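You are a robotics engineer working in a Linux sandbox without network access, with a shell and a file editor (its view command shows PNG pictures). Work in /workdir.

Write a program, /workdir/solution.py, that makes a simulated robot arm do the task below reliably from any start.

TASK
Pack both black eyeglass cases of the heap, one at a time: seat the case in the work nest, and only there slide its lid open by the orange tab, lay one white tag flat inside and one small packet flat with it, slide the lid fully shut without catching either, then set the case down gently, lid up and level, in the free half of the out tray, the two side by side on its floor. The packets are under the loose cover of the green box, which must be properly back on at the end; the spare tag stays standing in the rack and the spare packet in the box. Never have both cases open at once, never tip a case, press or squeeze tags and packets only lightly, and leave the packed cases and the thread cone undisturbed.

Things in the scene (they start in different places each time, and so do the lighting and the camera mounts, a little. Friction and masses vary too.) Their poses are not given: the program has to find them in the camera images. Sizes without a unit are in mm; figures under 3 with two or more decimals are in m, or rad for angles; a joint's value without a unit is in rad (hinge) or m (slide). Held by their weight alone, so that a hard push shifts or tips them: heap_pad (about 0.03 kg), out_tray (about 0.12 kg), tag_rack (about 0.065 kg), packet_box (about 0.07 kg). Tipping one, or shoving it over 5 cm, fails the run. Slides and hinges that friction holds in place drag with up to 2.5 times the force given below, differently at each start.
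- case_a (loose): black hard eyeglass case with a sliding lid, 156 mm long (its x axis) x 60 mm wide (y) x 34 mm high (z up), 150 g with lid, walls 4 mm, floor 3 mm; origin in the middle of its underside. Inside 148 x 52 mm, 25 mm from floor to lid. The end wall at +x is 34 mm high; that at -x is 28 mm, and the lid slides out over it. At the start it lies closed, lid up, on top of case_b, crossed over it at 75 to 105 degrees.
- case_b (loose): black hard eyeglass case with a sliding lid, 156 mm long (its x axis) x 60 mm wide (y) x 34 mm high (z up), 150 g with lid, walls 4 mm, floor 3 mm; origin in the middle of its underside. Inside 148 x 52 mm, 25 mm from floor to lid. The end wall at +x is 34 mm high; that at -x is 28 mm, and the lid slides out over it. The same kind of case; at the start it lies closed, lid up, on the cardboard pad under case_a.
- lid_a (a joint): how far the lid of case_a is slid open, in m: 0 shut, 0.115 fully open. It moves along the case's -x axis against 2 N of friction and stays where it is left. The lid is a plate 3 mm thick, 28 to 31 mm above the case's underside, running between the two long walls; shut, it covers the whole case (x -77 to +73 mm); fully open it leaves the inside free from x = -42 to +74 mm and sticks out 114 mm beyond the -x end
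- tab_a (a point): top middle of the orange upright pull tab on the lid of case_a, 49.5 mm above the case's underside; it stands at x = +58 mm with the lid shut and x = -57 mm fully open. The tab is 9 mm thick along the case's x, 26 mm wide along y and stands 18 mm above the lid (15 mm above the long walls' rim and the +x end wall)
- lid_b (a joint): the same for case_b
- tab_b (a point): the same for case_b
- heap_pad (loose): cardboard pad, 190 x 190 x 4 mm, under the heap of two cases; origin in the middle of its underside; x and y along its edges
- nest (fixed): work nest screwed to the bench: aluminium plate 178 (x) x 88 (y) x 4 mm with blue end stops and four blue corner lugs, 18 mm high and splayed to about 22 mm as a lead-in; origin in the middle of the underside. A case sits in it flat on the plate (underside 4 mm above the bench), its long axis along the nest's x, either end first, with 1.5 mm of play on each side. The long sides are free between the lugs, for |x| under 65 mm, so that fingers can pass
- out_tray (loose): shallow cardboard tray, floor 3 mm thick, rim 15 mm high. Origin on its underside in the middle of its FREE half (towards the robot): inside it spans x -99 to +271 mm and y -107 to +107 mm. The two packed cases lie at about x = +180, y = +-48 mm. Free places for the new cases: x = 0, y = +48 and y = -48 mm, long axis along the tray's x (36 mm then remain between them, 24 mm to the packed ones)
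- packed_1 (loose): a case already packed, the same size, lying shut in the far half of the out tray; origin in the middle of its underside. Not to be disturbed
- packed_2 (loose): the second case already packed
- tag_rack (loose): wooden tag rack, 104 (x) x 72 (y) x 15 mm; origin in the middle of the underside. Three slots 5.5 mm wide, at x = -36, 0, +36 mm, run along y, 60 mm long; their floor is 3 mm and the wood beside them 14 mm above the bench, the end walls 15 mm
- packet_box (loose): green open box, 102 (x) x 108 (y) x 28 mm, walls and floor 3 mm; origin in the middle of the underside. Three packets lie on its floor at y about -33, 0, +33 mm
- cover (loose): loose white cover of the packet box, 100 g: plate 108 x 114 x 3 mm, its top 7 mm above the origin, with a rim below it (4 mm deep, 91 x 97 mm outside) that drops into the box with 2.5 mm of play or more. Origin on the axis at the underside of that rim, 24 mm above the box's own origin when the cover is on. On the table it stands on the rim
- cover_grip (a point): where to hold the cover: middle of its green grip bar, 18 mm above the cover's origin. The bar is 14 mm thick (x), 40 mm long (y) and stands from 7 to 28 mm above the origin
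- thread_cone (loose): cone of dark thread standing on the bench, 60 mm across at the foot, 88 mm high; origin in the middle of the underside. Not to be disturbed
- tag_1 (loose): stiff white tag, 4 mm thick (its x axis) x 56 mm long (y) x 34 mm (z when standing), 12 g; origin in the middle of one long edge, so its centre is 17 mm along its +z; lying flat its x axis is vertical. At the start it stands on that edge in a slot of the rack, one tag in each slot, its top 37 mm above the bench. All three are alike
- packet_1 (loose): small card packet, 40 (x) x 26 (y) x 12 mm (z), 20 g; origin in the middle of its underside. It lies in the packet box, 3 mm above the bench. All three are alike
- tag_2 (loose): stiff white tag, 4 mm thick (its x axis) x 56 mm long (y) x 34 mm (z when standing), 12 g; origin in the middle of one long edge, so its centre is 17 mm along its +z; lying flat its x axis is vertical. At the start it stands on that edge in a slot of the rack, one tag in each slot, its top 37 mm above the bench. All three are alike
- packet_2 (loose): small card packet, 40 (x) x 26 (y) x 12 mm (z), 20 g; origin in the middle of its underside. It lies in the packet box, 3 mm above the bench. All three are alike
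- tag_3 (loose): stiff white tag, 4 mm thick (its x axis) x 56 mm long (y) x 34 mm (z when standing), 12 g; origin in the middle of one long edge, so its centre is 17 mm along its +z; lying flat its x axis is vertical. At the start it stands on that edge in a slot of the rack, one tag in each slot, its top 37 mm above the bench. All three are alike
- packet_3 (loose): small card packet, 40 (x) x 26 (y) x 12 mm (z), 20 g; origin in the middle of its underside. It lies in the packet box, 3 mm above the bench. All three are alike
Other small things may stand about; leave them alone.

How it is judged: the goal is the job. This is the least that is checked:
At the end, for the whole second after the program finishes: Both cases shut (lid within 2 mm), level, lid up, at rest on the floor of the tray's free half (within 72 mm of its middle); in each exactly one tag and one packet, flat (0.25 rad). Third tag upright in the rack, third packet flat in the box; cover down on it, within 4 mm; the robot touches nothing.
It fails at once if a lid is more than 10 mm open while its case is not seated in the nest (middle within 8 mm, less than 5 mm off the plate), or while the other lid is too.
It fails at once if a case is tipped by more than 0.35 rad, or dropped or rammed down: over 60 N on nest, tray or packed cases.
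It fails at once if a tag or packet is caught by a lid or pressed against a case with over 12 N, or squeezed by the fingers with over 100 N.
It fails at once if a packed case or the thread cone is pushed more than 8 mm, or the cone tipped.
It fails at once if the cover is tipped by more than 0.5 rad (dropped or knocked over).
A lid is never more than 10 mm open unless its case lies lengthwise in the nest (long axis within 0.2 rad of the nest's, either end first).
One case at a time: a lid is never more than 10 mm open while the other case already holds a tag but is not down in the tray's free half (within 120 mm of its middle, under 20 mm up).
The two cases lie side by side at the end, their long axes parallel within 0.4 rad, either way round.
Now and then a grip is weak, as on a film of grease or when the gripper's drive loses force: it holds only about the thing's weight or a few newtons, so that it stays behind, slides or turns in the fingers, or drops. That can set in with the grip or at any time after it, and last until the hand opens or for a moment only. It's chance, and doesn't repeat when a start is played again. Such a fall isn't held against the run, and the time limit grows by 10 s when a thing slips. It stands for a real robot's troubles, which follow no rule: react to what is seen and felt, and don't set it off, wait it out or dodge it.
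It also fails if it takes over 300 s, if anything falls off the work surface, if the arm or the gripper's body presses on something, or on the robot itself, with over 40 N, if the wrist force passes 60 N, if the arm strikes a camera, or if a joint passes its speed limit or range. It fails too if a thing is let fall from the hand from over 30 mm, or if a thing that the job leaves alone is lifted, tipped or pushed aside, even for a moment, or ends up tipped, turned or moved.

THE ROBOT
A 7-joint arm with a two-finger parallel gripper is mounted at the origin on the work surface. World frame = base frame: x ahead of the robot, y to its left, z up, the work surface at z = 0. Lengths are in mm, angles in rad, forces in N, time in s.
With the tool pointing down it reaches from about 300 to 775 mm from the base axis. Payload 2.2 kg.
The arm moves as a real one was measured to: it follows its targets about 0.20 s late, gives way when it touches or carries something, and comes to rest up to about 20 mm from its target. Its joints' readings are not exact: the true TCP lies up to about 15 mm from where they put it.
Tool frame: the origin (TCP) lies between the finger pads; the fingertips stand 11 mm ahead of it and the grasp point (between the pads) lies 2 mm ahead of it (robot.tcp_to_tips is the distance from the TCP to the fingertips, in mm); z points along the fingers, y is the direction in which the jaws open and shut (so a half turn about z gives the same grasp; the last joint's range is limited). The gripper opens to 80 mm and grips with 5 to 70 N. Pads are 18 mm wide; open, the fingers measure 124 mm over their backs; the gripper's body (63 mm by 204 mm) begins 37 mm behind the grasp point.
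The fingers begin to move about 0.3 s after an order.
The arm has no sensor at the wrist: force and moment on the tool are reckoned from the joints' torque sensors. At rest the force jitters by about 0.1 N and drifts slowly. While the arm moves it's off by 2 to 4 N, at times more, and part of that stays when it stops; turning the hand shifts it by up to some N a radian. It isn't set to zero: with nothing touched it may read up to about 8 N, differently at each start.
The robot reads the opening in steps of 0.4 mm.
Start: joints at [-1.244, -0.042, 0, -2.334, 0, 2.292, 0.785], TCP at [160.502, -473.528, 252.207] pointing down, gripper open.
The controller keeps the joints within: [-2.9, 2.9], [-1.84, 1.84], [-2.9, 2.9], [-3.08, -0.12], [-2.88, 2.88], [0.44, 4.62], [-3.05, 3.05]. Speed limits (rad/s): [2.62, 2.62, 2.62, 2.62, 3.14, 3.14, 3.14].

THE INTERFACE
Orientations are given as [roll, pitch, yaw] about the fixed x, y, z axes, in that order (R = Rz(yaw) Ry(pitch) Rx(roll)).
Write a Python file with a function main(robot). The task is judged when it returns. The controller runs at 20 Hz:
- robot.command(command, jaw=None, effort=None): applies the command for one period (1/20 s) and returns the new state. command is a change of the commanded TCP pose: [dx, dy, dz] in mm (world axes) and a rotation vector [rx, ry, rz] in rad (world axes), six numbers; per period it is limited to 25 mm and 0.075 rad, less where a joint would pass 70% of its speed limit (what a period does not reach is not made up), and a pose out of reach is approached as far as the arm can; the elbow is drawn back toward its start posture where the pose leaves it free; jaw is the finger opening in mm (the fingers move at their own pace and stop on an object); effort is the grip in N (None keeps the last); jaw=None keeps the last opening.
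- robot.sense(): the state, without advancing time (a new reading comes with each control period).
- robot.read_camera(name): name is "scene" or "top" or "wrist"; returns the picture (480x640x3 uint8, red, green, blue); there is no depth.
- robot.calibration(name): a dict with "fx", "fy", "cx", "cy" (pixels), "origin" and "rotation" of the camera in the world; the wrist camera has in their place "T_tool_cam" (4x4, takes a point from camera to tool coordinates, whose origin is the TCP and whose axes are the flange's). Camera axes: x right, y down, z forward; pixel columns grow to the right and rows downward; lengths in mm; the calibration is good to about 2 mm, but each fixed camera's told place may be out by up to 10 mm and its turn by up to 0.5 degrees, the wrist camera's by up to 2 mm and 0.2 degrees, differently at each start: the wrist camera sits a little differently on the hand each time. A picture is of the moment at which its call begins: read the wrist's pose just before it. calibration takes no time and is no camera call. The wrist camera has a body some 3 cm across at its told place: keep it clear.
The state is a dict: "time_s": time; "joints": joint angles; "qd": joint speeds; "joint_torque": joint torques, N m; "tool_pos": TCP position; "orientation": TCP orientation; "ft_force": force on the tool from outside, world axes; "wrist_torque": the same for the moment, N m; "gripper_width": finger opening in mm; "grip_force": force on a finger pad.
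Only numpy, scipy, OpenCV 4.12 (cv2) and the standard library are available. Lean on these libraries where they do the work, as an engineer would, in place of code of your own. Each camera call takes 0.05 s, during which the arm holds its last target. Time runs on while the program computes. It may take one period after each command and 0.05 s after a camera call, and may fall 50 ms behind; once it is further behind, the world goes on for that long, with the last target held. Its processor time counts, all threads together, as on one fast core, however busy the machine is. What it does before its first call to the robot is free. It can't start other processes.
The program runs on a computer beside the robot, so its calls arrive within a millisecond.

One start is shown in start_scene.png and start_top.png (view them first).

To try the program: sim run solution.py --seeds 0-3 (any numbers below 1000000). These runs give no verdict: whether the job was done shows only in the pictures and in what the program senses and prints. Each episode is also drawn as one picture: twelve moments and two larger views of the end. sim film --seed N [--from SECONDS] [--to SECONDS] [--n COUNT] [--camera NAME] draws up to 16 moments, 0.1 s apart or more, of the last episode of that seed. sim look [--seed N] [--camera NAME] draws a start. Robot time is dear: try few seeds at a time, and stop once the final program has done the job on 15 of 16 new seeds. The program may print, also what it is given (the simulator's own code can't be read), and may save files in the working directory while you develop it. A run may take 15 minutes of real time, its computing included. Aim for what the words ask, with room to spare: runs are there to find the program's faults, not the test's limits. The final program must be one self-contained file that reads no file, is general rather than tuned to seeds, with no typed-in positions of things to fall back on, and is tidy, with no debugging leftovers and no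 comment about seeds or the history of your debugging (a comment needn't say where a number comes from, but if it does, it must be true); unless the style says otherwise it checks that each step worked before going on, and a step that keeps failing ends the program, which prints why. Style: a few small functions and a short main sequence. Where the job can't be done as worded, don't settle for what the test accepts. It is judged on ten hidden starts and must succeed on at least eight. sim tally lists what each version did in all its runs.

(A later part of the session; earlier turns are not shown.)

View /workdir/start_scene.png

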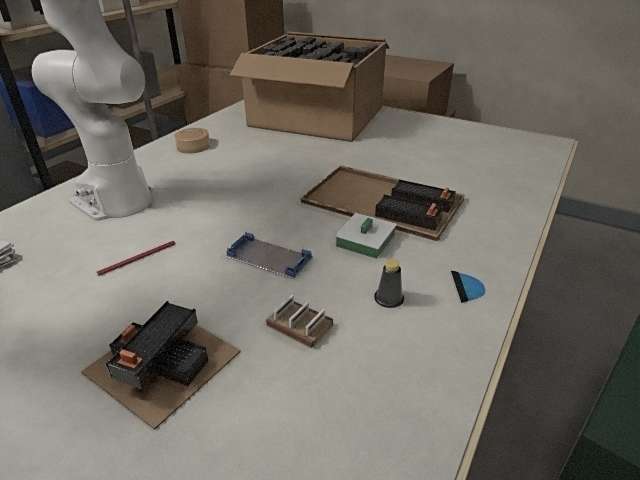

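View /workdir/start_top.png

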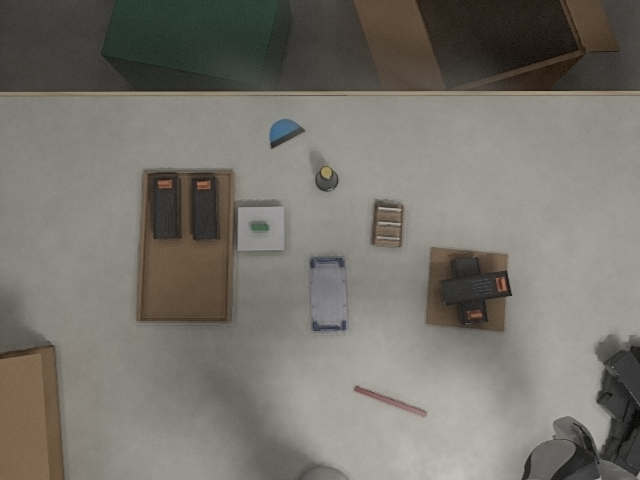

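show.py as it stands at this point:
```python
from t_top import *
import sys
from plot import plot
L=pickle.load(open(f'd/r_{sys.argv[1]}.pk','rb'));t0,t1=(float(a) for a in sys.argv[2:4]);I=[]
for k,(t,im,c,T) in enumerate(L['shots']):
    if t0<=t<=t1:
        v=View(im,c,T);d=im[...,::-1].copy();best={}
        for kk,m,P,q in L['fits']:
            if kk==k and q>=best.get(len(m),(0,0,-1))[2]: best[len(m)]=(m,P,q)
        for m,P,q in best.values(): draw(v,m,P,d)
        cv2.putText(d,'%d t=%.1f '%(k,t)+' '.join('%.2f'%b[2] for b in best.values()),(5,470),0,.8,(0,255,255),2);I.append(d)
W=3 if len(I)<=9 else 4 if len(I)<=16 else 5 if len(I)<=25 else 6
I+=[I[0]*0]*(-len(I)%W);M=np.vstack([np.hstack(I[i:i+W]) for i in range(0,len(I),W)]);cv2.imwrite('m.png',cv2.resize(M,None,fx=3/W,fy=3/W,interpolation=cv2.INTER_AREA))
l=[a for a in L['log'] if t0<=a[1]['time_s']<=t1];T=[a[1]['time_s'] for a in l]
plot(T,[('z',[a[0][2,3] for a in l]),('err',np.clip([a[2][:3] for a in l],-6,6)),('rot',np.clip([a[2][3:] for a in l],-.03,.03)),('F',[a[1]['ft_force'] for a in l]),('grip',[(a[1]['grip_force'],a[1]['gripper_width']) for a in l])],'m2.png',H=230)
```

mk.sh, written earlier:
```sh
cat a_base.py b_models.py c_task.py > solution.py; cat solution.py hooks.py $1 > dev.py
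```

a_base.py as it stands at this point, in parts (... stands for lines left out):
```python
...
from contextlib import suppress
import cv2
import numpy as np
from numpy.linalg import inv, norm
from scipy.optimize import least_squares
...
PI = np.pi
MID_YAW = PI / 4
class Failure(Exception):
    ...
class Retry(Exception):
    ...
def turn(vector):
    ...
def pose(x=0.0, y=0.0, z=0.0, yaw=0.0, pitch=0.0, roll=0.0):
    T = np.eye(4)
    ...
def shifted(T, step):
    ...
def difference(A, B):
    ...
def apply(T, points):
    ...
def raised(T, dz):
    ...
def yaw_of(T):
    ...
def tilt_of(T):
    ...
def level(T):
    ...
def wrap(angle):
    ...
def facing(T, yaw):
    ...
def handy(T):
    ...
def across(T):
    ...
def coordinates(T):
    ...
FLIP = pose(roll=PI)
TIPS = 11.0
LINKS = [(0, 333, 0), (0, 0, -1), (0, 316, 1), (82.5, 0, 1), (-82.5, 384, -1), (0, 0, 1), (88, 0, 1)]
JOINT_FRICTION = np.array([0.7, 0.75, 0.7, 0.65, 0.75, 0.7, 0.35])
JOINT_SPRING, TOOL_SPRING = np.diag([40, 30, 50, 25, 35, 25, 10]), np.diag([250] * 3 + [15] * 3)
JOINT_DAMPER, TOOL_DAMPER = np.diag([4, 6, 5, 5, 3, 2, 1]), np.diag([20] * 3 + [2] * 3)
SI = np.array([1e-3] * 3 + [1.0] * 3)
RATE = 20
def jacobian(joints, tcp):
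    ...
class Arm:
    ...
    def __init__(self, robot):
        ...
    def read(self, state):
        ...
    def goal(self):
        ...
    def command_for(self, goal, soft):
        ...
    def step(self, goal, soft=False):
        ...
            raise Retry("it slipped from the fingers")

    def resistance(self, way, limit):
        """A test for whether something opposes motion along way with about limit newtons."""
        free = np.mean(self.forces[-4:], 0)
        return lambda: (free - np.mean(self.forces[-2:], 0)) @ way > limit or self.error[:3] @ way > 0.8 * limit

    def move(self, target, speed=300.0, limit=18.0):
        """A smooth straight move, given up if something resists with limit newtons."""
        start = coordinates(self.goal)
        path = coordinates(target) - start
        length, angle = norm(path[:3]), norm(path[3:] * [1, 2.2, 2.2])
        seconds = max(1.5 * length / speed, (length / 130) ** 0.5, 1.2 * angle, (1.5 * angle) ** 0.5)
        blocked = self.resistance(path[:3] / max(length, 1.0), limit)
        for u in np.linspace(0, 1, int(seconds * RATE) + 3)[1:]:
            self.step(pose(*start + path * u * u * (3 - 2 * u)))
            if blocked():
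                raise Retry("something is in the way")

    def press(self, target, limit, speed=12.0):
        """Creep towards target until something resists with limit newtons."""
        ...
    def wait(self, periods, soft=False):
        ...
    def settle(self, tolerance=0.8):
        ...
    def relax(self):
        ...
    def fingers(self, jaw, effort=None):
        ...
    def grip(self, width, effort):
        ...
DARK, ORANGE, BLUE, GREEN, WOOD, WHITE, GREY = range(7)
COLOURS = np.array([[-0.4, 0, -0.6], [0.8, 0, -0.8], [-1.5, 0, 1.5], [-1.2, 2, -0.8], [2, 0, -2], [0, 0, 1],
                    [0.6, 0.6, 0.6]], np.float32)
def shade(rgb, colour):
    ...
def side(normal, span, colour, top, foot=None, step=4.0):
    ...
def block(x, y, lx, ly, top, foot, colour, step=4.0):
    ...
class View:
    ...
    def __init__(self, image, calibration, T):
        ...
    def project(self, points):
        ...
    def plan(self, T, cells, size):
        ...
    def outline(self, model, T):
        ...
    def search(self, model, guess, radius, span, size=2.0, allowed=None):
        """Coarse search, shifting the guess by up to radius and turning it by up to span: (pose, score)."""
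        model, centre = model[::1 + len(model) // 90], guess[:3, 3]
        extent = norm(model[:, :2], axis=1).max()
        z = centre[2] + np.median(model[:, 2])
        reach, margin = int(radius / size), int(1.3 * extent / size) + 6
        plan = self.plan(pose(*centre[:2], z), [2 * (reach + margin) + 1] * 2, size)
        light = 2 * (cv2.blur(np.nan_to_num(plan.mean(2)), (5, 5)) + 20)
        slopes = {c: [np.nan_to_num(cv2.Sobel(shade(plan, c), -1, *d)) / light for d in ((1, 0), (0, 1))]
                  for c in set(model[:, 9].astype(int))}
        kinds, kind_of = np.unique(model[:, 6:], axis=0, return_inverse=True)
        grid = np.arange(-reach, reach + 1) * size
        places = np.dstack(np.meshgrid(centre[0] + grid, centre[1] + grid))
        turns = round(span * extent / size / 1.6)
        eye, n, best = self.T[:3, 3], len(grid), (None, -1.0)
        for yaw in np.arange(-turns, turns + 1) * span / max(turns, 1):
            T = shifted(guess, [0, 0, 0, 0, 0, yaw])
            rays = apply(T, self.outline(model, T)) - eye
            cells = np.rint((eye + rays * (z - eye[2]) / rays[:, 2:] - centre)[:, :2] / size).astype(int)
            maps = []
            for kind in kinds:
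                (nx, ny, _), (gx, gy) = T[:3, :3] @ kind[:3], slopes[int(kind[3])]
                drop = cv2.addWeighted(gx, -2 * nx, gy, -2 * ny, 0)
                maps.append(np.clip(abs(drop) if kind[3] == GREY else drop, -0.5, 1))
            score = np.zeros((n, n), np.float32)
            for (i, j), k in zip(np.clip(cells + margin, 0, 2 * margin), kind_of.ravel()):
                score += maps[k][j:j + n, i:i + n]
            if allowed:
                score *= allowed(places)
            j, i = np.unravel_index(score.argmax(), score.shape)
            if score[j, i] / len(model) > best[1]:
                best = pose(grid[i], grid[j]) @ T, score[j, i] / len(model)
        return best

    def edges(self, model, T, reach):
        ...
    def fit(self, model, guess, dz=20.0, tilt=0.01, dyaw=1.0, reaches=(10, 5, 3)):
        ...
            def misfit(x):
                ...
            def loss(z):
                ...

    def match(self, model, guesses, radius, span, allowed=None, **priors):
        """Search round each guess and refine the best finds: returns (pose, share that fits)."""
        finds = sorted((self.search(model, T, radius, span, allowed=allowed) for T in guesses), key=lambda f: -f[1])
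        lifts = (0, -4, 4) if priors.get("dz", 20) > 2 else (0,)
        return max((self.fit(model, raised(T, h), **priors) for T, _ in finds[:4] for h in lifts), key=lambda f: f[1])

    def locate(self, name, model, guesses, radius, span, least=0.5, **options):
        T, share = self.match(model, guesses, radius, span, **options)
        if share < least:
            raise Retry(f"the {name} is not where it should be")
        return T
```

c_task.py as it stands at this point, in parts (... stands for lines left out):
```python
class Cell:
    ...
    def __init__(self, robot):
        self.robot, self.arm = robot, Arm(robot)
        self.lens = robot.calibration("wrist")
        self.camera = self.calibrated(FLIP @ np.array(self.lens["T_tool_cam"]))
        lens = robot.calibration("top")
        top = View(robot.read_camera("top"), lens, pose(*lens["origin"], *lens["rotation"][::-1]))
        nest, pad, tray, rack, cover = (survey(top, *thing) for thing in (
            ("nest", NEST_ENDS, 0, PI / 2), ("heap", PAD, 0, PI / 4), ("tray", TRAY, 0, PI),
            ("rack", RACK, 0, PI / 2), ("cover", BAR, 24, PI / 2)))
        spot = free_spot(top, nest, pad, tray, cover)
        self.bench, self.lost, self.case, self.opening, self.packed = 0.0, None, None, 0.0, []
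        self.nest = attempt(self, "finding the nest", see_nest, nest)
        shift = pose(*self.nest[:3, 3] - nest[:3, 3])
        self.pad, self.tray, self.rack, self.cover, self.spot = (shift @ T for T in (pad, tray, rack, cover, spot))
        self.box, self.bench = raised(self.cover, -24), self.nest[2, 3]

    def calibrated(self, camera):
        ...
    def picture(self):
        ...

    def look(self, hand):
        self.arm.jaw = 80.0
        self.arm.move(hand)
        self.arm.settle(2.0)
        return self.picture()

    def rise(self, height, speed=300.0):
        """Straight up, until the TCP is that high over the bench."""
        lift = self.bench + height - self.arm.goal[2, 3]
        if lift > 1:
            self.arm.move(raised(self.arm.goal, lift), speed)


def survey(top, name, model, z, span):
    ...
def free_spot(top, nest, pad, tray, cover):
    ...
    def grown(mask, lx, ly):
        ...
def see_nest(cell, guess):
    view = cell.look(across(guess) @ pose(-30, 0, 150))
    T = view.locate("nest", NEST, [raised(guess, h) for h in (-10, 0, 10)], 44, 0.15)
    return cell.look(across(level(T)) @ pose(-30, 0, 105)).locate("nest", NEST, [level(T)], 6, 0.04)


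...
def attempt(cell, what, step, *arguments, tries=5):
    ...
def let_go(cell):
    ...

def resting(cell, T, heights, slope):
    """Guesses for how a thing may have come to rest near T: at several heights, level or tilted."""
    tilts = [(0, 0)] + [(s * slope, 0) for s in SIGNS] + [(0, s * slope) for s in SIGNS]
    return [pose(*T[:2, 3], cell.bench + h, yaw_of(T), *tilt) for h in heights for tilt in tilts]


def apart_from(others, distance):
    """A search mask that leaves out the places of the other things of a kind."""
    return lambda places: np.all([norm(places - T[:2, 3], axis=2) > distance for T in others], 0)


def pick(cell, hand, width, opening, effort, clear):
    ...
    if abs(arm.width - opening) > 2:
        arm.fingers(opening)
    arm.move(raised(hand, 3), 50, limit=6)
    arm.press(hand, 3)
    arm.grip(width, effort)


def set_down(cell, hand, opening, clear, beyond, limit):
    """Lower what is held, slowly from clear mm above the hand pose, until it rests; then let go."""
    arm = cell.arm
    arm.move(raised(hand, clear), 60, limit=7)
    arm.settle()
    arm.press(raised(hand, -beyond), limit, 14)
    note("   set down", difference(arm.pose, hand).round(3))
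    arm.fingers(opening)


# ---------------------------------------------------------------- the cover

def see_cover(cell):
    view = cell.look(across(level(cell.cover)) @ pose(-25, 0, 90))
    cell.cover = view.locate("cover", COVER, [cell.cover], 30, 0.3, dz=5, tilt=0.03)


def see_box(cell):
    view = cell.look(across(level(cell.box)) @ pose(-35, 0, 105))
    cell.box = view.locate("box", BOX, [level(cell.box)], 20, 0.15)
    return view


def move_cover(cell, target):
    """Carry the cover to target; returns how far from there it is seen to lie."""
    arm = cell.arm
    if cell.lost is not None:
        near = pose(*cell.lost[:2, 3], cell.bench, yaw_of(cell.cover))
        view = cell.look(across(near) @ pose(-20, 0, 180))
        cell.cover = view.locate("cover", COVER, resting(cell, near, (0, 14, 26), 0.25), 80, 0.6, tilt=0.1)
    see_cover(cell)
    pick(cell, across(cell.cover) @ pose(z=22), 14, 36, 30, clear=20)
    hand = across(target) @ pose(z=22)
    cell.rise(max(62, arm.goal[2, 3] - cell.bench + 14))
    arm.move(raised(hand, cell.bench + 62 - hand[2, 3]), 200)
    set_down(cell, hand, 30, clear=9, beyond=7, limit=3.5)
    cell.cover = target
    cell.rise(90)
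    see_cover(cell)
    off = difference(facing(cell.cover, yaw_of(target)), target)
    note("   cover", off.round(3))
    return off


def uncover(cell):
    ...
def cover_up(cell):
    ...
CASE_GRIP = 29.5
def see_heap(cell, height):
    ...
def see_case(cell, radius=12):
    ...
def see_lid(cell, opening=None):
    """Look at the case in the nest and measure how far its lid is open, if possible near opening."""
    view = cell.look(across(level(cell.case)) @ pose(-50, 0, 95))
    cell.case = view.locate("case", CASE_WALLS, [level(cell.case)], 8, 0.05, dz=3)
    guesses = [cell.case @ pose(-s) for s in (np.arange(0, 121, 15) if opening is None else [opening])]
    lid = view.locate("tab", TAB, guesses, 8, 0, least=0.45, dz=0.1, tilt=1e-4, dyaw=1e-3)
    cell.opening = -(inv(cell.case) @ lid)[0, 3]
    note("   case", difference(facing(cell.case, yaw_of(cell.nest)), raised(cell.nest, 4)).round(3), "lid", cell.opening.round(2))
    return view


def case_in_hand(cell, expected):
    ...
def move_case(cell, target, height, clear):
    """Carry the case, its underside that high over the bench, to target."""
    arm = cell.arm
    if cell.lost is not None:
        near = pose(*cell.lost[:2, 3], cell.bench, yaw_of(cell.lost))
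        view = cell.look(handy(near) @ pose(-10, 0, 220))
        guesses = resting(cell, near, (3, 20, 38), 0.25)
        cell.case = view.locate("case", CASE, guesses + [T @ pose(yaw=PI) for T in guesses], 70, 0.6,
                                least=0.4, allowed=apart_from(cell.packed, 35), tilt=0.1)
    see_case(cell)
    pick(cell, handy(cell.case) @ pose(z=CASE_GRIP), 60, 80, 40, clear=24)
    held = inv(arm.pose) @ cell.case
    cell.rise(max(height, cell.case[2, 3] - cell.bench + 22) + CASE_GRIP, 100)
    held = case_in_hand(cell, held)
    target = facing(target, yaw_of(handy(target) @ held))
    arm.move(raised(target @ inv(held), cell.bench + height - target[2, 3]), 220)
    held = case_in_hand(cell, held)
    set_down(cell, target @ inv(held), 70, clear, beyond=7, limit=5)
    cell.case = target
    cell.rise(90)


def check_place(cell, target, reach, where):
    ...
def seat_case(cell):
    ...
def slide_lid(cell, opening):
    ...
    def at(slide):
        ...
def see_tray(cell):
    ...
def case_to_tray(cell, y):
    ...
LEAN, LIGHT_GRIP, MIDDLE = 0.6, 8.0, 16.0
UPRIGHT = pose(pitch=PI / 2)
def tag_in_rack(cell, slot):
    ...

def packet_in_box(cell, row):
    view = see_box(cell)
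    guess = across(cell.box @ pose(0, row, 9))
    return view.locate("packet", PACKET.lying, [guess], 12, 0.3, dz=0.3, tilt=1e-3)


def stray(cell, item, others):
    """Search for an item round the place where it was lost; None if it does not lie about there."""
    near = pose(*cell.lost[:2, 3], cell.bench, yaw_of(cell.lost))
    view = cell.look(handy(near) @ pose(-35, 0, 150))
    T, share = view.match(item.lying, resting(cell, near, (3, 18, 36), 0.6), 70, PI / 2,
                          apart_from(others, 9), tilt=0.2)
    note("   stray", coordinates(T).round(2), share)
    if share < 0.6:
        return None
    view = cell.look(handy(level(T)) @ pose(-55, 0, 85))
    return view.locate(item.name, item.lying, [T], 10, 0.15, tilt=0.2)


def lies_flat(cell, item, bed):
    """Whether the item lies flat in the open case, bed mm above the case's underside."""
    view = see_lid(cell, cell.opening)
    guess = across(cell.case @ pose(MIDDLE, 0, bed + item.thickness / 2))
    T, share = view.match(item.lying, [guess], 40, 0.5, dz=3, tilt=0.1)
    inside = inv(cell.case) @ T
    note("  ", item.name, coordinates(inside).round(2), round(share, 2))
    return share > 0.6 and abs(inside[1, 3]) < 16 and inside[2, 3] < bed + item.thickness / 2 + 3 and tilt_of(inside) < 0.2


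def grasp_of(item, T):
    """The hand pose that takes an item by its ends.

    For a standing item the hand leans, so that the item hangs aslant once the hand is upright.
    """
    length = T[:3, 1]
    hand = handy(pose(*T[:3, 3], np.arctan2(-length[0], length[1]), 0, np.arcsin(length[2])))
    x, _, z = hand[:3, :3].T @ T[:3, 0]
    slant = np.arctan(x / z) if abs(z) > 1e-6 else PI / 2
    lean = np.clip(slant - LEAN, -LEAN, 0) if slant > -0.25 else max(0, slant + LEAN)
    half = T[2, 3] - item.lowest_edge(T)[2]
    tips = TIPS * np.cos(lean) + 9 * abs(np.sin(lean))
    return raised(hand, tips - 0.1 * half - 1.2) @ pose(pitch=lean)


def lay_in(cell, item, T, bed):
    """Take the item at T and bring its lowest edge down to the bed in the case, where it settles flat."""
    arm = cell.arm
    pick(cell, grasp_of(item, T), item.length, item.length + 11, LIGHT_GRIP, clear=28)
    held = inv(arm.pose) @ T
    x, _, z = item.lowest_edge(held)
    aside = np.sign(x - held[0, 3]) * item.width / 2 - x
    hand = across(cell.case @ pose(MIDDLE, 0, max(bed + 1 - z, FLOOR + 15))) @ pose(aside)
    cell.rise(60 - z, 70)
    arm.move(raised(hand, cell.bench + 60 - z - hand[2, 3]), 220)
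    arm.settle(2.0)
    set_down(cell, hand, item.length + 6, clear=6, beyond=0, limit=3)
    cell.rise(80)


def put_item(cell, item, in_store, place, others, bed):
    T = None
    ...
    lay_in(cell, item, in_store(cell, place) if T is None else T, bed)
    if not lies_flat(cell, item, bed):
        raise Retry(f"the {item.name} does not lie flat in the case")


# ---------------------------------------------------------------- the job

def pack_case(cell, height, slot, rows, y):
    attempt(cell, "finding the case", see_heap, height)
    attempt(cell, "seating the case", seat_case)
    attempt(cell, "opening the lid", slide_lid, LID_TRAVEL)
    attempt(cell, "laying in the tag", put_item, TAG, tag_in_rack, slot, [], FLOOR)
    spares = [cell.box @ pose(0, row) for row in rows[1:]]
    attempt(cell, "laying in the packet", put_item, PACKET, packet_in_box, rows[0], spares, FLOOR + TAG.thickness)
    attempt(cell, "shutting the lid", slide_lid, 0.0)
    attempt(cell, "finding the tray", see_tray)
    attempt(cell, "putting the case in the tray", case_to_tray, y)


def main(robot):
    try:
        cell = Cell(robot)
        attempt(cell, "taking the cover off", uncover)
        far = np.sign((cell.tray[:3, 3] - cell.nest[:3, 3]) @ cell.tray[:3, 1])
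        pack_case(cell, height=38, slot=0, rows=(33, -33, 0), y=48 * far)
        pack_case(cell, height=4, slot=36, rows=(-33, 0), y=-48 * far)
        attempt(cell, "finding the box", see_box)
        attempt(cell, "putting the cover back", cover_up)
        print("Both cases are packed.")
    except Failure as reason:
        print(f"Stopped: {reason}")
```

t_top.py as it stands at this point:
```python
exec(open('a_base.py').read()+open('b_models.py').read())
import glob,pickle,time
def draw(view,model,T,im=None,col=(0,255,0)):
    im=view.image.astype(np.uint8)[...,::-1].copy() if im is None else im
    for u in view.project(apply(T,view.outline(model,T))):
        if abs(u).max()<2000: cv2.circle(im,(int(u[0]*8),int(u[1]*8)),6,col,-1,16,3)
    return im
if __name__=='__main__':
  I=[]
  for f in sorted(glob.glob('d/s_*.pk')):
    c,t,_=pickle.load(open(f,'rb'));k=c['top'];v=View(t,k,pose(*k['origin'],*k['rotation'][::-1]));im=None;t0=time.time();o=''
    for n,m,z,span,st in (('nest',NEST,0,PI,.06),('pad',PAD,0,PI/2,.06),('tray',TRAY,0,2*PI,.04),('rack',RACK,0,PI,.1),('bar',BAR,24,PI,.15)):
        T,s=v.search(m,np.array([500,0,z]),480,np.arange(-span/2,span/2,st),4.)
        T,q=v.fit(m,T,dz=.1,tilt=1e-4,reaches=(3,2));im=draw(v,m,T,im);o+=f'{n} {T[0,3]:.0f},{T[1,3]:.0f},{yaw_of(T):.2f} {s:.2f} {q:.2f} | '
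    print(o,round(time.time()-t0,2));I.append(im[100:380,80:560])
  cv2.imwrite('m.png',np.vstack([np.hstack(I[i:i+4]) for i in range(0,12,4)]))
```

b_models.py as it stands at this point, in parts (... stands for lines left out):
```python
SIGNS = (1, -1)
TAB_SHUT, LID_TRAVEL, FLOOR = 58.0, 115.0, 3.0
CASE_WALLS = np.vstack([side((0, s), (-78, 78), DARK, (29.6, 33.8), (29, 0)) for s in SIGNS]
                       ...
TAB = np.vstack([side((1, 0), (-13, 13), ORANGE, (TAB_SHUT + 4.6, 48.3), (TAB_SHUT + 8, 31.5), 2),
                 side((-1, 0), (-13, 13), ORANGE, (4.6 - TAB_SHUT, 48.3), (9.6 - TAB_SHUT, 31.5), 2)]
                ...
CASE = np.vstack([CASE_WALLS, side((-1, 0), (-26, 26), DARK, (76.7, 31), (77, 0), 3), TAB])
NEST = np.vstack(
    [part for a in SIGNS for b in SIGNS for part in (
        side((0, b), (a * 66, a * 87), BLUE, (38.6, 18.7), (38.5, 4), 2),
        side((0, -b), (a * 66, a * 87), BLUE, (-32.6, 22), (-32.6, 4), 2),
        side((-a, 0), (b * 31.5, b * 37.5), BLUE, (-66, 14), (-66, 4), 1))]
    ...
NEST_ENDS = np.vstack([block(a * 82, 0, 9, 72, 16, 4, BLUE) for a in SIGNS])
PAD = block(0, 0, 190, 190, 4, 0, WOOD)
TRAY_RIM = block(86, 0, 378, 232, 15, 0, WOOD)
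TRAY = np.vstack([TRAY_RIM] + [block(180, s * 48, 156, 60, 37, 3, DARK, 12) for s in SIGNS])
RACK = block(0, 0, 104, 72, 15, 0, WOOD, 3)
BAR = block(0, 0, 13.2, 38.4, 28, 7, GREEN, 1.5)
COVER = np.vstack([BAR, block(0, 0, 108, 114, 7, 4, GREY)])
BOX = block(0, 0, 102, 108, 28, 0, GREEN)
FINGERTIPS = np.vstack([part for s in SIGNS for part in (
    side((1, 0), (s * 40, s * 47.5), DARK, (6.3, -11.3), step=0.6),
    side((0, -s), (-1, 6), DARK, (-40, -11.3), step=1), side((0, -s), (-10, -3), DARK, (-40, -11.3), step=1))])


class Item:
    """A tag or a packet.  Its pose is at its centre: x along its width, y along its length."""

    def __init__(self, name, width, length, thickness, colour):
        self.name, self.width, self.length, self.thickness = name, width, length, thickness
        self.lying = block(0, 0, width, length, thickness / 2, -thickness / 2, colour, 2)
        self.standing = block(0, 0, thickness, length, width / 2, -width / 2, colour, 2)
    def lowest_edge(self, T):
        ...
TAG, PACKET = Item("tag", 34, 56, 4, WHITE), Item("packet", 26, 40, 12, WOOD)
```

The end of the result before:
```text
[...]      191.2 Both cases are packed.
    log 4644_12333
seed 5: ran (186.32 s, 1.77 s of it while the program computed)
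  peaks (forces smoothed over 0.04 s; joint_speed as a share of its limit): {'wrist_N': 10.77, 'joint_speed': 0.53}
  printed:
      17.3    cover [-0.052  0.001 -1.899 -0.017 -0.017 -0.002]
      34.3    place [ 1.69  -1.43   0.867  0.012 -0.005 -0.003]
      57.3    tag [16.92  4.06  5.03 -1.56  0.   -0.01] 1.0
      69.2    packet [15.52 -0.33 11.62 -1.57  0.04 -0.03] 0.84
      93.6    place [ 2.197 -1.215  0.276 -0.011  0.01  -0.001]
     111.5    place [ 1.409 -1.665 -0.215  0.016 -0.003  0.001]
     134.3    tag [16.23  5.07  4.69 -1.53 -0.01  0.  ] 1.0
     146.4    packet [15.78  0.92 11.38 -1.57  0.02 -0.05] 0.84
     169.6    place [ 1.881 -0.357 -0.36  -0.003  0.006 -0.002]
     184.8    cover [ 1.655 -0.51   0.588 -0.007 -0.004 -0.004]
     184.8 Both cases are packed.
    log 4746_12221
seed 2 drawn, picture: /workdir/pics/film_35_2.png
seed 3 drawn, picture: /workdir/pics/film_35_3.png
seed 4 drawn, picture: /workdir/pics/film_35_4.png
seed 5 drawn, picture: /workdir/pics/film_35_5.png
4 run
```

```bash
cd /workdir; cat > slips.py <<'E'
from t_top import *
import sys
np.set_printoptions(precision=1,suppress=True,linewidth=190)
for n in sys.argv[1:]:
    L=pickle.load(open(f'd/r_{n}.pk','rb'));run=[]
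    for g,s,e,h in L['log']+[(0,0,0,None)]:
        if h is not None: run.append(s)
        elif run:
            f=np.array([r['grip_force'] for r in run]);w=np.array([r['gripper_width'] for r in run])
            if f.min()<.7*np.max(f) or f[0]<6: print(n,round(run[0]['time_s'],1),round(run[-1]['time_s'],1),'w',w[0].round(),w.min().round(1),w.max().round(1),f[::max(1,len(f)//30)],run[-1]['tool_pos'])
            run=[]
E
python3 slips.py 4626_12316 4775_12414 4901_12415 4644_12333 4746_12221; python3 show.py 4644_12333 132 146
```

View /workdir/m.png

```text
4626_12316 25.0 25.4 w 60.0 59.8 59.8 [23.2 13.7 12.9 12.8 12.8 12.8 12.8 12.8 12.8] [ 486.3 -360.5   86.8]
4901_12415 84.8 85.2 w 60.0 59.4 59.8 [26.5 18.6 17.9 17.8 17.8 17.8 17.8 17.8 17.8] [503.1  -2.5  53.6]
4644_12333 135.9 136.3 w 40.0 39.8 40.1 [6.  1.1 0.6 0.6 0.6 0.6 0.6 0.6 0.6 0.5] [642.4 121.8  33.9]
```

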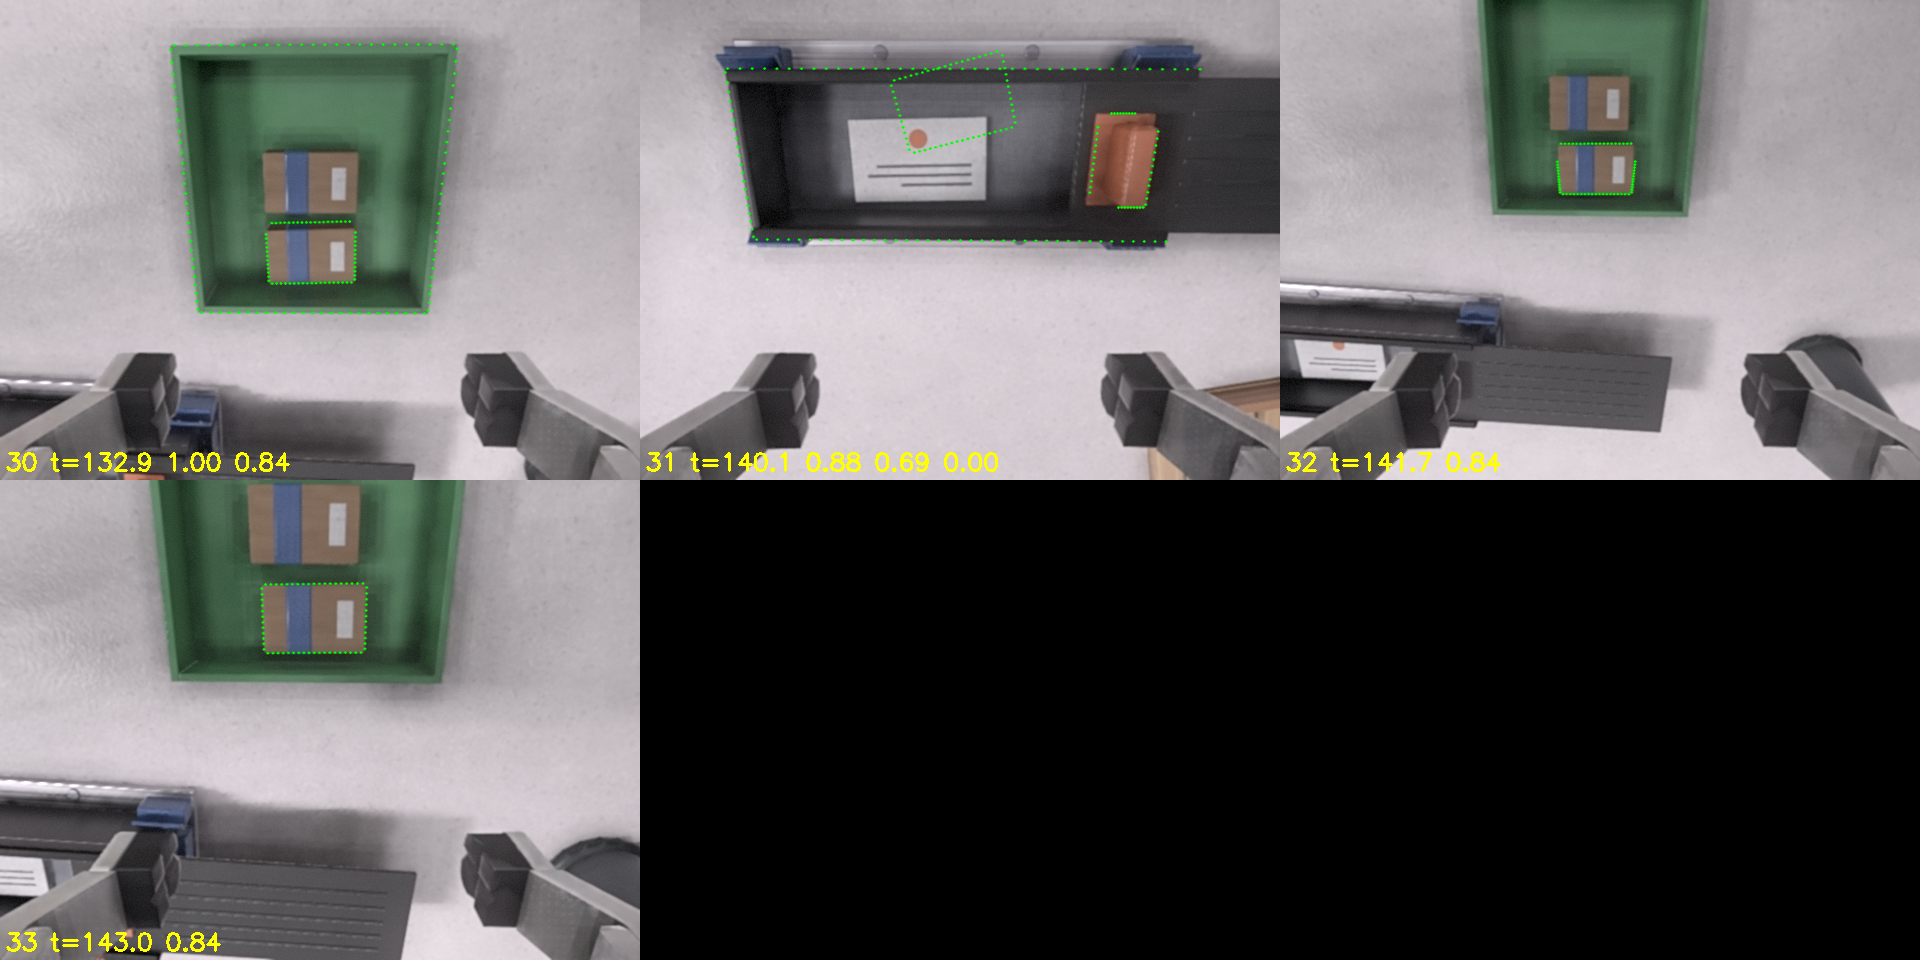

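```bash
cd /workdir; python3 - <<'E'
s=open('a_base.py').read()
s=s.replace("def move(self, target, speed=300.0, limit=18.0):\n        \"\"\"A smooth straight move, given up if something resists with limit newtons.\"\"\"","def move(self, target, speed=300.0, limit=18.0, least_grip=0.0):\n        \"\"\"A smooth straight move, given up if something resists with limit newtons or the grip fades.\"\"\"")
s=s.replace('''                raise Retry("something is in the way")
''','''                raise Retry("something is in the way")
            if least_grip and self.state["grip_force"] < least_grip:
                raise Retry("the grip has gone weak")
''')
open('a_base.py','w').write(s)
s=open('c_task.py').read()
def R(a,b):
    global s
    assert a in s,a
    s=s.replace(a,b)
R('''def rise(self, height, speed=300.0):''','''def rise(self, height, speed=300.0, **checks):''')
R("lift), speed)","lift), speed, **checks)")
R("pose(-30, 0, 105)).locate(\"nest\"","pose(-40, 0, 62)).locate(\"nest\"")
R("    return cell.look(across(level(T)) @ pose(-40, 0, 62)).locate(\"nest\", NEST, [level(T)], 6, 0.04)","    return cell.look(across(level(T)) @ pose(-40, 0, 62)).locate(\"nest\", NEST, [level(T)], 6, 0.04)")
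R('''        self.box, self.bench = raised(self.cover, -24), self.nest[2, 3]
''','''        self.box, self.bench = raised(self.cover, -24), self.nest[2, 3]
        self.rise(100)
''')
R('''def set_down(''','''def lift(cell, height):
    cell.rise(height, 80, least_grip=cell.arm.effort / 2)


def set_down(''')
R("cell.rise(max(62, arm.goal[2, 3] - cell.bench + 14))","lift(cell, max(62, arm.goal[2, 3] - cell.bench + 14))")
R("cell.rise(max(height, cell.case[2, 3] - cell.bench + 22) + CASE_GRIP, 100)","lift(cell, max(height, cell.case[2, 3] - cell.bench + 22) + CASE_GRIP)")
R("cell.rise(60 - z, 70)","lift(cell, 60 - z)")
R('''def see_cover(cell):
    view = cell.look(across(level(cell.cover)) @ pose(-25, 0, 90))''','''def see_cover(cell):
    view = cell.look(across(level(cell.cover)) @ pose(-33, 0, 72))''')
R("cell.look(across(level(cell.box)) @ pose(-35, 0, 105))\n","cell.look(across(level(cell.box)) @ pose(-33, 0, 70))\n")
R("pose(-50, 0, 95))","pose(-50, 0, 76))")
R("    cell.cover = target\n    cell.rise(90)","    cell.cover = target\n    cell.rise(target[2, 3] - cell.bench + 72)")
R("    cell.case = target\n    cell.rise(90)","    cell.case = target\n    cell.rise(80)")
a=s.index('def stray');b=s.index('def lies_flat')
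s=s[:a]+'''def stray(cell, item, others):
    """Search for an item round the place where it was lost; None if it does not lie about there."""
    near = pose(*cell.lost[:2, 3], cell.bench, yaw_of(cell.lost))
    view = cell.look(handy(near) @ pose(-20, 0, 160))
    for model, heights, least, apart, flat in ((item.lying, (3, 18, 36), 0.6, 9, np.eye(4)),
                                               (item.standing, (16, 28), 0.7, 20, UPRIGHT)):
        T, share = view.match(model, resting(cell, near, heights, 0.5), 70, PI / 2, apart_from(others, apart), tilt=0.2)
        note("   stray", coordinates(T).round(2), share)
        if share > least:
            view = cell.look(handy(level(T)) @ pose(-50, 0, 85))
            T = view.locate(item.name, model, [T, level(T)], 10, 0.15, tilt=0.2) @ flat
            note("   stray", coordinates(T).round(2))
            return T
    return None


'''+s[b:]
R('''    attempt(cell, "laying in the tag", put_item, TAG, tag_in_rack, slot, [], FLOOR)
''','''    spares = [cell.rack @ pose(slot) for slot in slots[1:]]
    attempt(cell, "laying in the tag", put_item, TAG, tag_in_rack, slots[0], spares, FLOOR)
''')
R("def pack_case(cell, height, slot, rows, y)","def pack_case(cell, height, slots, rows, y)")
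R("slot=0,","slots=(0, 36, -36),");R("slot=36,","slots=(36, -36),")
R('''        attempt(cell, "finding the box", see_box)
''','''        cell.rise(120)
        attempt(cell, "finding the box", see_box)
''')
open('c_task.py','w').write(s)
E
cat > inj.py <<'E'
# forced drops: {grip width class, occurrence: delay}
import random
_g=Arm.grip;_I=dict(t=None,n={},left=0)
def _grip(self,w,e):
    _g(self,w,e);k=_I['n'][w]=_I['n'].get(w,0)+1;_I['t']=None
    if (w,k) in PLAN:
        d=random.Random().uniform(*PLAN[w,k]);_I['t']=self.state['time_s']+d-.3;_I['w']=w;print('inject',w,round(d,2))
Arm.grip=_grip
_s2=Arm.step
def _s3(self,g,soft=False):
    j=self.jaw
    if _I['t'] and self.state['time_s']>_I['t'] and self.held is not None: _I['t']=None;_I['left']=6
    if _I['left']>0: _I['left']-=1;self.jaw=_I['w']+5
    try:_s2(self,g,soft)
    finally:self.jaw=j
Arm.step=_s3
E
cp inj.py i1.py; echo "PLAN={(14,1):(1,1.6),(60,1):(1.6,2.4),(56,1):(1.6,2.4),(40,1):(1.4,2.2),(56,3):(2.4,3)}" >> i1.py; sh mk.sh i1.py;  sim run dev.py --seeds 6 | grep -v -E "in hand"
```

```text
seed 6: ran (112.27 s, 4.53 s of it while the program computed)
  peaks (forces smoothed over 0.04 s; joint_speed as a share of its limit): {'wrist_N': 5.69, 'joint_speed': 0.44}
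  printed:
      11.2 inject 14 1.34
      12.6 taking the cover off: it slipped from the fingers
      23.8    set down [-0.31  -0.175 -1.611  0.001 -0.002  0.   ]
      26.1    cover [ 0.804  0.288 -1.845  0.006 -0.02   0.002]
      33.0 inject 60 1.97
      35.1 seating the case: it slipped from the fingers
      47.2    set down [ 0.631 -0.14  -0.668  0.003 -0.004 -0.003]
      50.6    case [ 0.972 -2.303 -0.657  0.016 -0.003 -0.005] lid 0.14
      50.6    place [ 1.021 -2.385 -0.656  0.016 -0.003 -0.005]
      58.4    case [ 1.81   0.1   -0.487  0.017 -0.003 -0.001] lid 113.2
      64.2 inject 56 2.23
      66.6 laying in the tag: it slipped from the fingers
      69.4    case [ 1.9   -0.671 -0.612  0.017  0.004 -0.002] lid 111.51
      69.4    tag [43.62  7.34  7.18 -1.58 -0.01  0.01] 0.52
      71.2    stray [ 637.89 -158.09   25.46   -0.01   -0.04   -0.04] 0.9534883720930233
      72.6    stray [ 632.3  -159.14   27.93   -0.01   -0.02   -0.02]
      75.7 laying in the tag: the fingers closed to 40.9 mm instead of 56 mm
      79.8    case [ 2.007 -0.282 -0.405  0.017  0.003 -0.002] lid 111.55
      79.9    tag [42.93  6.95  8.31 -1.59 -0.03  0.02] 0.53
      82.4    stray [ 678.49 -161.1    31.59   -0.01    0.07    0.02] 0.9767441860465116
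      83.4    stray [ 677.72 -160.28   28.56    0.02   -0.33   -0.05]
      86.7 laying in the tag: the fingers closed to 40.9 mm instead of 56 mm
      90.9    case [ 2.043 -0.243 -0.335  0.018  0.003 -0.002] lid 111.48
      90.9    tag [43.79  7.46  6.74 -1.58 -0.01  0.02] 0.55
      93.5    stray [ 678.23 -161.18   33.2     0.05   -0.45   -0.1 ] 0.9186046511627907
      94.6    stray [ 677.74 -160.31   28.59    0.01   -0.32   -0.03]
      97.8 laying in the tag: the fingers closed to 40.9 mm instead of 56 mm
     101.9    case [ 2.011 -0.251 -0.397  0.019  0.003 -0.002] lid 111.52
     102.0    tag [44.13  7.76  5.77 -1.59 -0.    0.03] 0.56
     104.6    stray [ 677.78 -161.5    31.45    0.04   -0.44   -0.07] 0.9069767441860465
     105.7    stray [ 677.72 -160.32   28.69   -0.01   -0.33   -0.02]
     108.8 laying in the tag: the fingers closed to 40.9 mm instead of 56 mm
     110.9 Stopped: laying in the tag failed 5 times
    log 5000_12274
seed 6 drawn, picture: /workdir/pics/film_36_6.png
1 run
```

```bash
cd /workdir; python3 show.py 5000_12274 12 84
```

View /workdir/m.png

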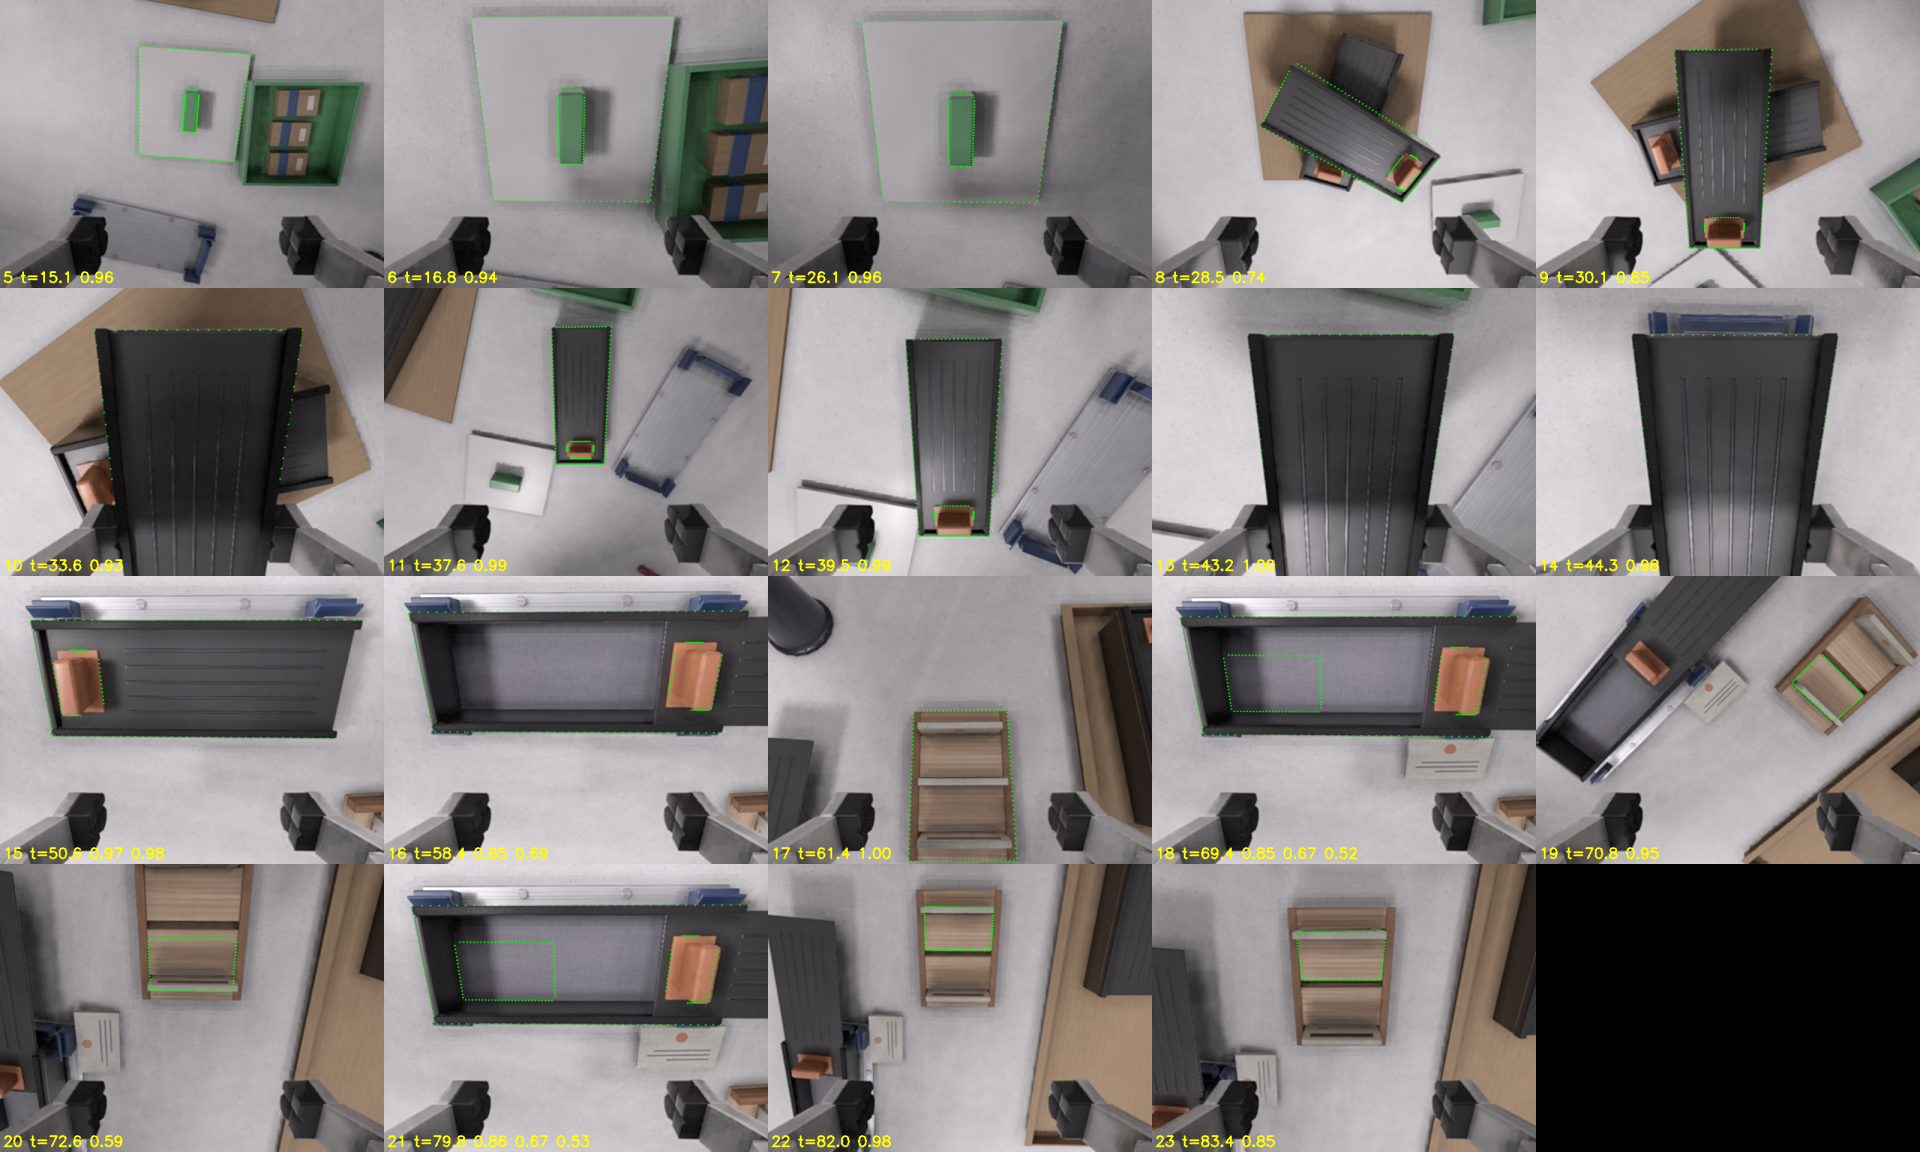

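```bash
cd /workdir; python3 - <<'E'
def R(a,b):
    global s
    assert a in s,a
    s=s.replace(a,b)
s=open('a_base.py').read()
R("np.meshgrid(centre[0] + grid, centre[1] + grid)","np.meshgrid(centre[0] + grid, centre[1] + grid, [z])")
a=s.index('    def match');b=s.index('    def locate')
s=s[:a]+'''    def match(self, model, guesses, radius, span, allowed=None, accept=None, **priors):
        """Search round each guess and refine the best finds: returns (pose, share that fits)."""
        finds = sorted((self.search(model, T, radius, span, allowed=allowed) for T in guesses), key=lambda f: -f[1])
        lifts = (0, -4, 4) if priors.get("dz", 20) > 2 else (0,)
        fits = [self.fit(model, raised(T, h), **priors) for T, _ in finds[:5] for h in lifts]
        return max(((T, share * (accept is None or accept(T))) for T, share in fits), key=lambda f: f[1])

'''+s[b:]
open('a_base.py','w').write(s)
s=open('b_models.py').read()
a=s.index('class Item')
s=s[:a]+'''def tint(rgb):
    """Red against blue, relative to the brightness: positive on card and wood, negative on blue."""
    return (rgb[..., 0] - rgb[..., 2]) / (rgb.mean(-1) + 10)


def pale(rgb, white):
    return (np.ptp(rgb, axis=-1) < 0.17 * rgb.mean(-1)) & (rgb.mean(-1) > 0.4 * white)


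def card(rgb, white):
    return (abs(tint(rgb)) > 0.2) & (rgb[..., 1] < rgb.max(-1))


def printed(face, white):
    """A tag's face is pale, with thin dark lines along it."""
    grey = face.mean(2)
    lines = cv2.morphologyEx(grey, cv2.MORPH_BLACKHAT, np.ones((1, 7))) > 0.14 * np.median(grey)
    return pale(face, white).mean() > 0.6 and (lines.mean(0) > 0.5).sum() >= 3


def banded(face, white):
    """A packet's face is card with a blue band."""
    return (tint(face) > 0.2).mean() > 0.4 and 0.1 < (tint(face) < -0.2).mean() < 0.4


class Item:
    """A tag or a packet.  Its pose is at its centre: x along its width, y along its length."""

    def __init__(self, name, width, length, thickness, colour, material, marked):
        self.name, self.width, self.length, self.thickness = name, width, length, thickness
        self.material, self.marked = material, marked
        self.lying = block(0, 0, width, length, thickness / 2, -thickness / 2, colour, 2)
        self.standing = block(0, 0, thickness, length, width / 2, -width / 2, colour, 2)

    def lowest_edge(self, T):
        """The middle of the long edge that is lowest when the item has the pose T."""
        edges = apply(T, [[a * self.width / 2, 0, b * self.thickness / 2] for a in SIGNS for b in SIGNS])
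        return edges[edges[:, 2].argmin()]

    def find_lying(self, view, guesses, radius, span, others=(), **priors):
        """Its pose if the view shows its outline, its material and its marks; else None."""
        white = np.percentile(view.image[::4, ::4], 90)
        cover = cv2.blur(self.material(view.image, white).astype(np.float32), (41, 41))

        def allowed(places):
            uv = view.project(places).astype(np.float32)
            return (cv2.remap(cover, uv, None, cv2.INTER_NEAREST) > 0.65) * apart_from(others, 9)(places)

        def accept(T):
            face = view.plan(T @ pose(z=self.thickness / 2), (2 * self.width - 8, 2 * self.length - 8), 0.5)
            return self.marked(np.nan_to_num(face), white)

        T, share = view.match(self.lying, guesses, radius, span, allowed, accept, **priors)
        note("   ", self.name, coordinates(T).round(2), round(share, 2))
        return T if share > 0.5 else None


def apart_from(others, distance):
    """A search mask that leaves out the places of the other things of a kind."""
    return lambda places: np.all([norm(places[..., :2] - T[:2, 3], axis=2) > distance for T in others], 0)


TAG = Item("tag", 34, 56, 4, GREY, pale, printed)
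PACKET = Item("packet", 26, 40, 12, WOOD, card, banded)
'''
open('b_models.py','w').write(s)
s=open('c_task.py').read()
a=s.index('def apart_from');b=s.index('def pick(');s=s[:a]+s[b:]
R('''    return view.locate("packet", PACKET.lying, [guess], 12, 0.3, dz=0.3, tilt=1e-3)''','''    return view.locate("packet", PACKET.lying, [guess], 12, 0.3, dz=0.3, tilt=1e-3)''')
a=s.index('def stray');b=s.index('def grasp_of')
s=s[:a]+'''def stray(cell, item, others):
    """Search for an item round the place where it was lost; None if it is not seen there."""
    near = pose(*cell.lost[:2, 3], cell.bench, yaw_of(cell.lost))
    view = cell.look(handy(near) @ pose(-20, 0, 160))
    T = item.find_lying(view, resting(cell, near, (3, 18, 36), 0.55), 80, PI / 2, others, tilt=0.2)
    if T is not None:
        view = cell.look(handy(level(T)) @ pose(-50, 0, 85))
        T = item.find_lying(view, [T, level(T)], 10, 0.15, tilt=0.2)
    in_case = (abs(apply(inv(cell.case), near[:3, 3])[:2]) < (78, 30)).all()
    if T is None and (in_case or item is PACKET):
        guesses = resting(cell, near, (16, 26), 0.3)
        T, share = view.match(item.standing, guesses, 24 if in_case else 80, PI / 2, apart_from(others, 16), tilt=0.1)
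        note("   standing", coordinates(T).round(2), share)
        return T @ UPRIGHT if share > 0.75 else None
    return T


def lies_flat(cell, item, bed):
    """Whether the item lies flat in the open case, bed mm above the case's underside."""
    view = see_lid(cell, cell.opening)
    guess = across(cell.case @ pose(MIDDLE, 0, bed + item.thickness / 2))
    T = item.find_lying(view, [guess], 40, 0.6, dz=3, tilt=0.1)
    if T is None:
        return False
    inside = inv(cell.case) @ T
    return abs(inside[1, 3]) < 16 and inside[2, 3] < bed + item.thickness / 2 + 3 and tilt_of(inside) < 0.2


'''+s[b:]
open('c_task.py','w').write(s)
E
cat > t_it.py <<'E'
exec(open('a_base.py').read()+open('b_models.py').read()+open('c_task.py').read())
import pickle,glob,time,types
np.set_printoptions(precision=2,suppress=True,linewidth=190)
note=print
L=pickle.load(open('d/r_5000_12274.pk','rb'));cell=types.SimpleNamespace(bench=5)
for k in (19,20,22,23):
    v=View(*L['shots'][k][1:]);near=pose(600,-90,5,.8);t=time.time();TAG.find_lying(v,resting(cell,near,(3,18,36),.55),80,PI/2,tilt=.2);print(time.time()-t)
for f in glob.glob('d/r_*'):
    L=pickle.load(open(f,'rb'));print(f);C={}
    for k,m,P,q in L['fits']:
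        if len(m)==98 and q>C.get(k,(0,0))[1]:C[k]=(P,q)
    for k,(P,q) in C.items():
        v=View(*L['shots'][k][1:]);o=[]
        note=lambda *a:o.append(a[-1])
        for it,bed in ((TAG,3),(PACKET,7)): it.find_lying(v,[across(P@pose(16,0,bed+it.thickness/2))],40,.6,dz=3,tilt=.1)
        print('%.2f/%.2f'%tuple(o),end='  ')
    print()
E
OMP_NUM_THREADS=1 python3 t_it.py
```

```text
    tag [565.32 -84.94   6.24   1.49  -0.2    0.04] 1.0
0.6821901798248291
    tag [562.02 -81.38   5.63   1.49  -0.13  -0.04] 0.92
0.7073471546173096
    tag [563.09 -84.32  11.17   1.51  -0.07   0.1 ] 0.93
0.6893987655639648
    tag [579.46 -83.97   8.5    1.34  -0.03  -0.45] 0.79
0.6899881362915039
d/r_4775_12414.pk
0.00/0.00  0.00/0.00  1.00/0.00  0.00/0.84  0.00/0.00  0.00/0.00  0.00/0.00  1.00/0.00  0.00/0.84  0.00/0.00  
d/r_4901_12415.pk
0.00/0.00  0.00/0.00  1.00/0.00  0.00/0.82  0.00/0.00  0.00/0.00  0.00/0.00  1.00/0.00  0.00/0.82  0.00/0.00  
d/r_4626_12316.pk
0.00/0.00  0.00/0.00  1.00/0.00  0.00/0.84  0.00/0.00  0.00/0.00  0.00/0.00  1.00/0.00  0.00/0.84  0.00/0.00  
d/r_4644_12333.pk
0.00/0.00  0.00/0.00  1.00/0.00  0.00/0.84  0.00/0.00  0.00/0.00  0.00/0.00  1.00/0.00  1.00/0.00  0.00/0.84  0.00/0.00  
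d/r_4746_12221.pk
0.00/0.00  0.00/0.00  1.00/0.00  0.00/0.84  0.00/0.00  0.00/0.00  0.00/0.00  1.00/0.00  0.00/0.84  0.00/0.00  
d/r_5000_12274.pk
0.00/0.00  0.00/0.00  0.00/0.00  0.00/0.00  0.00/0.00  0.00/0.00
```

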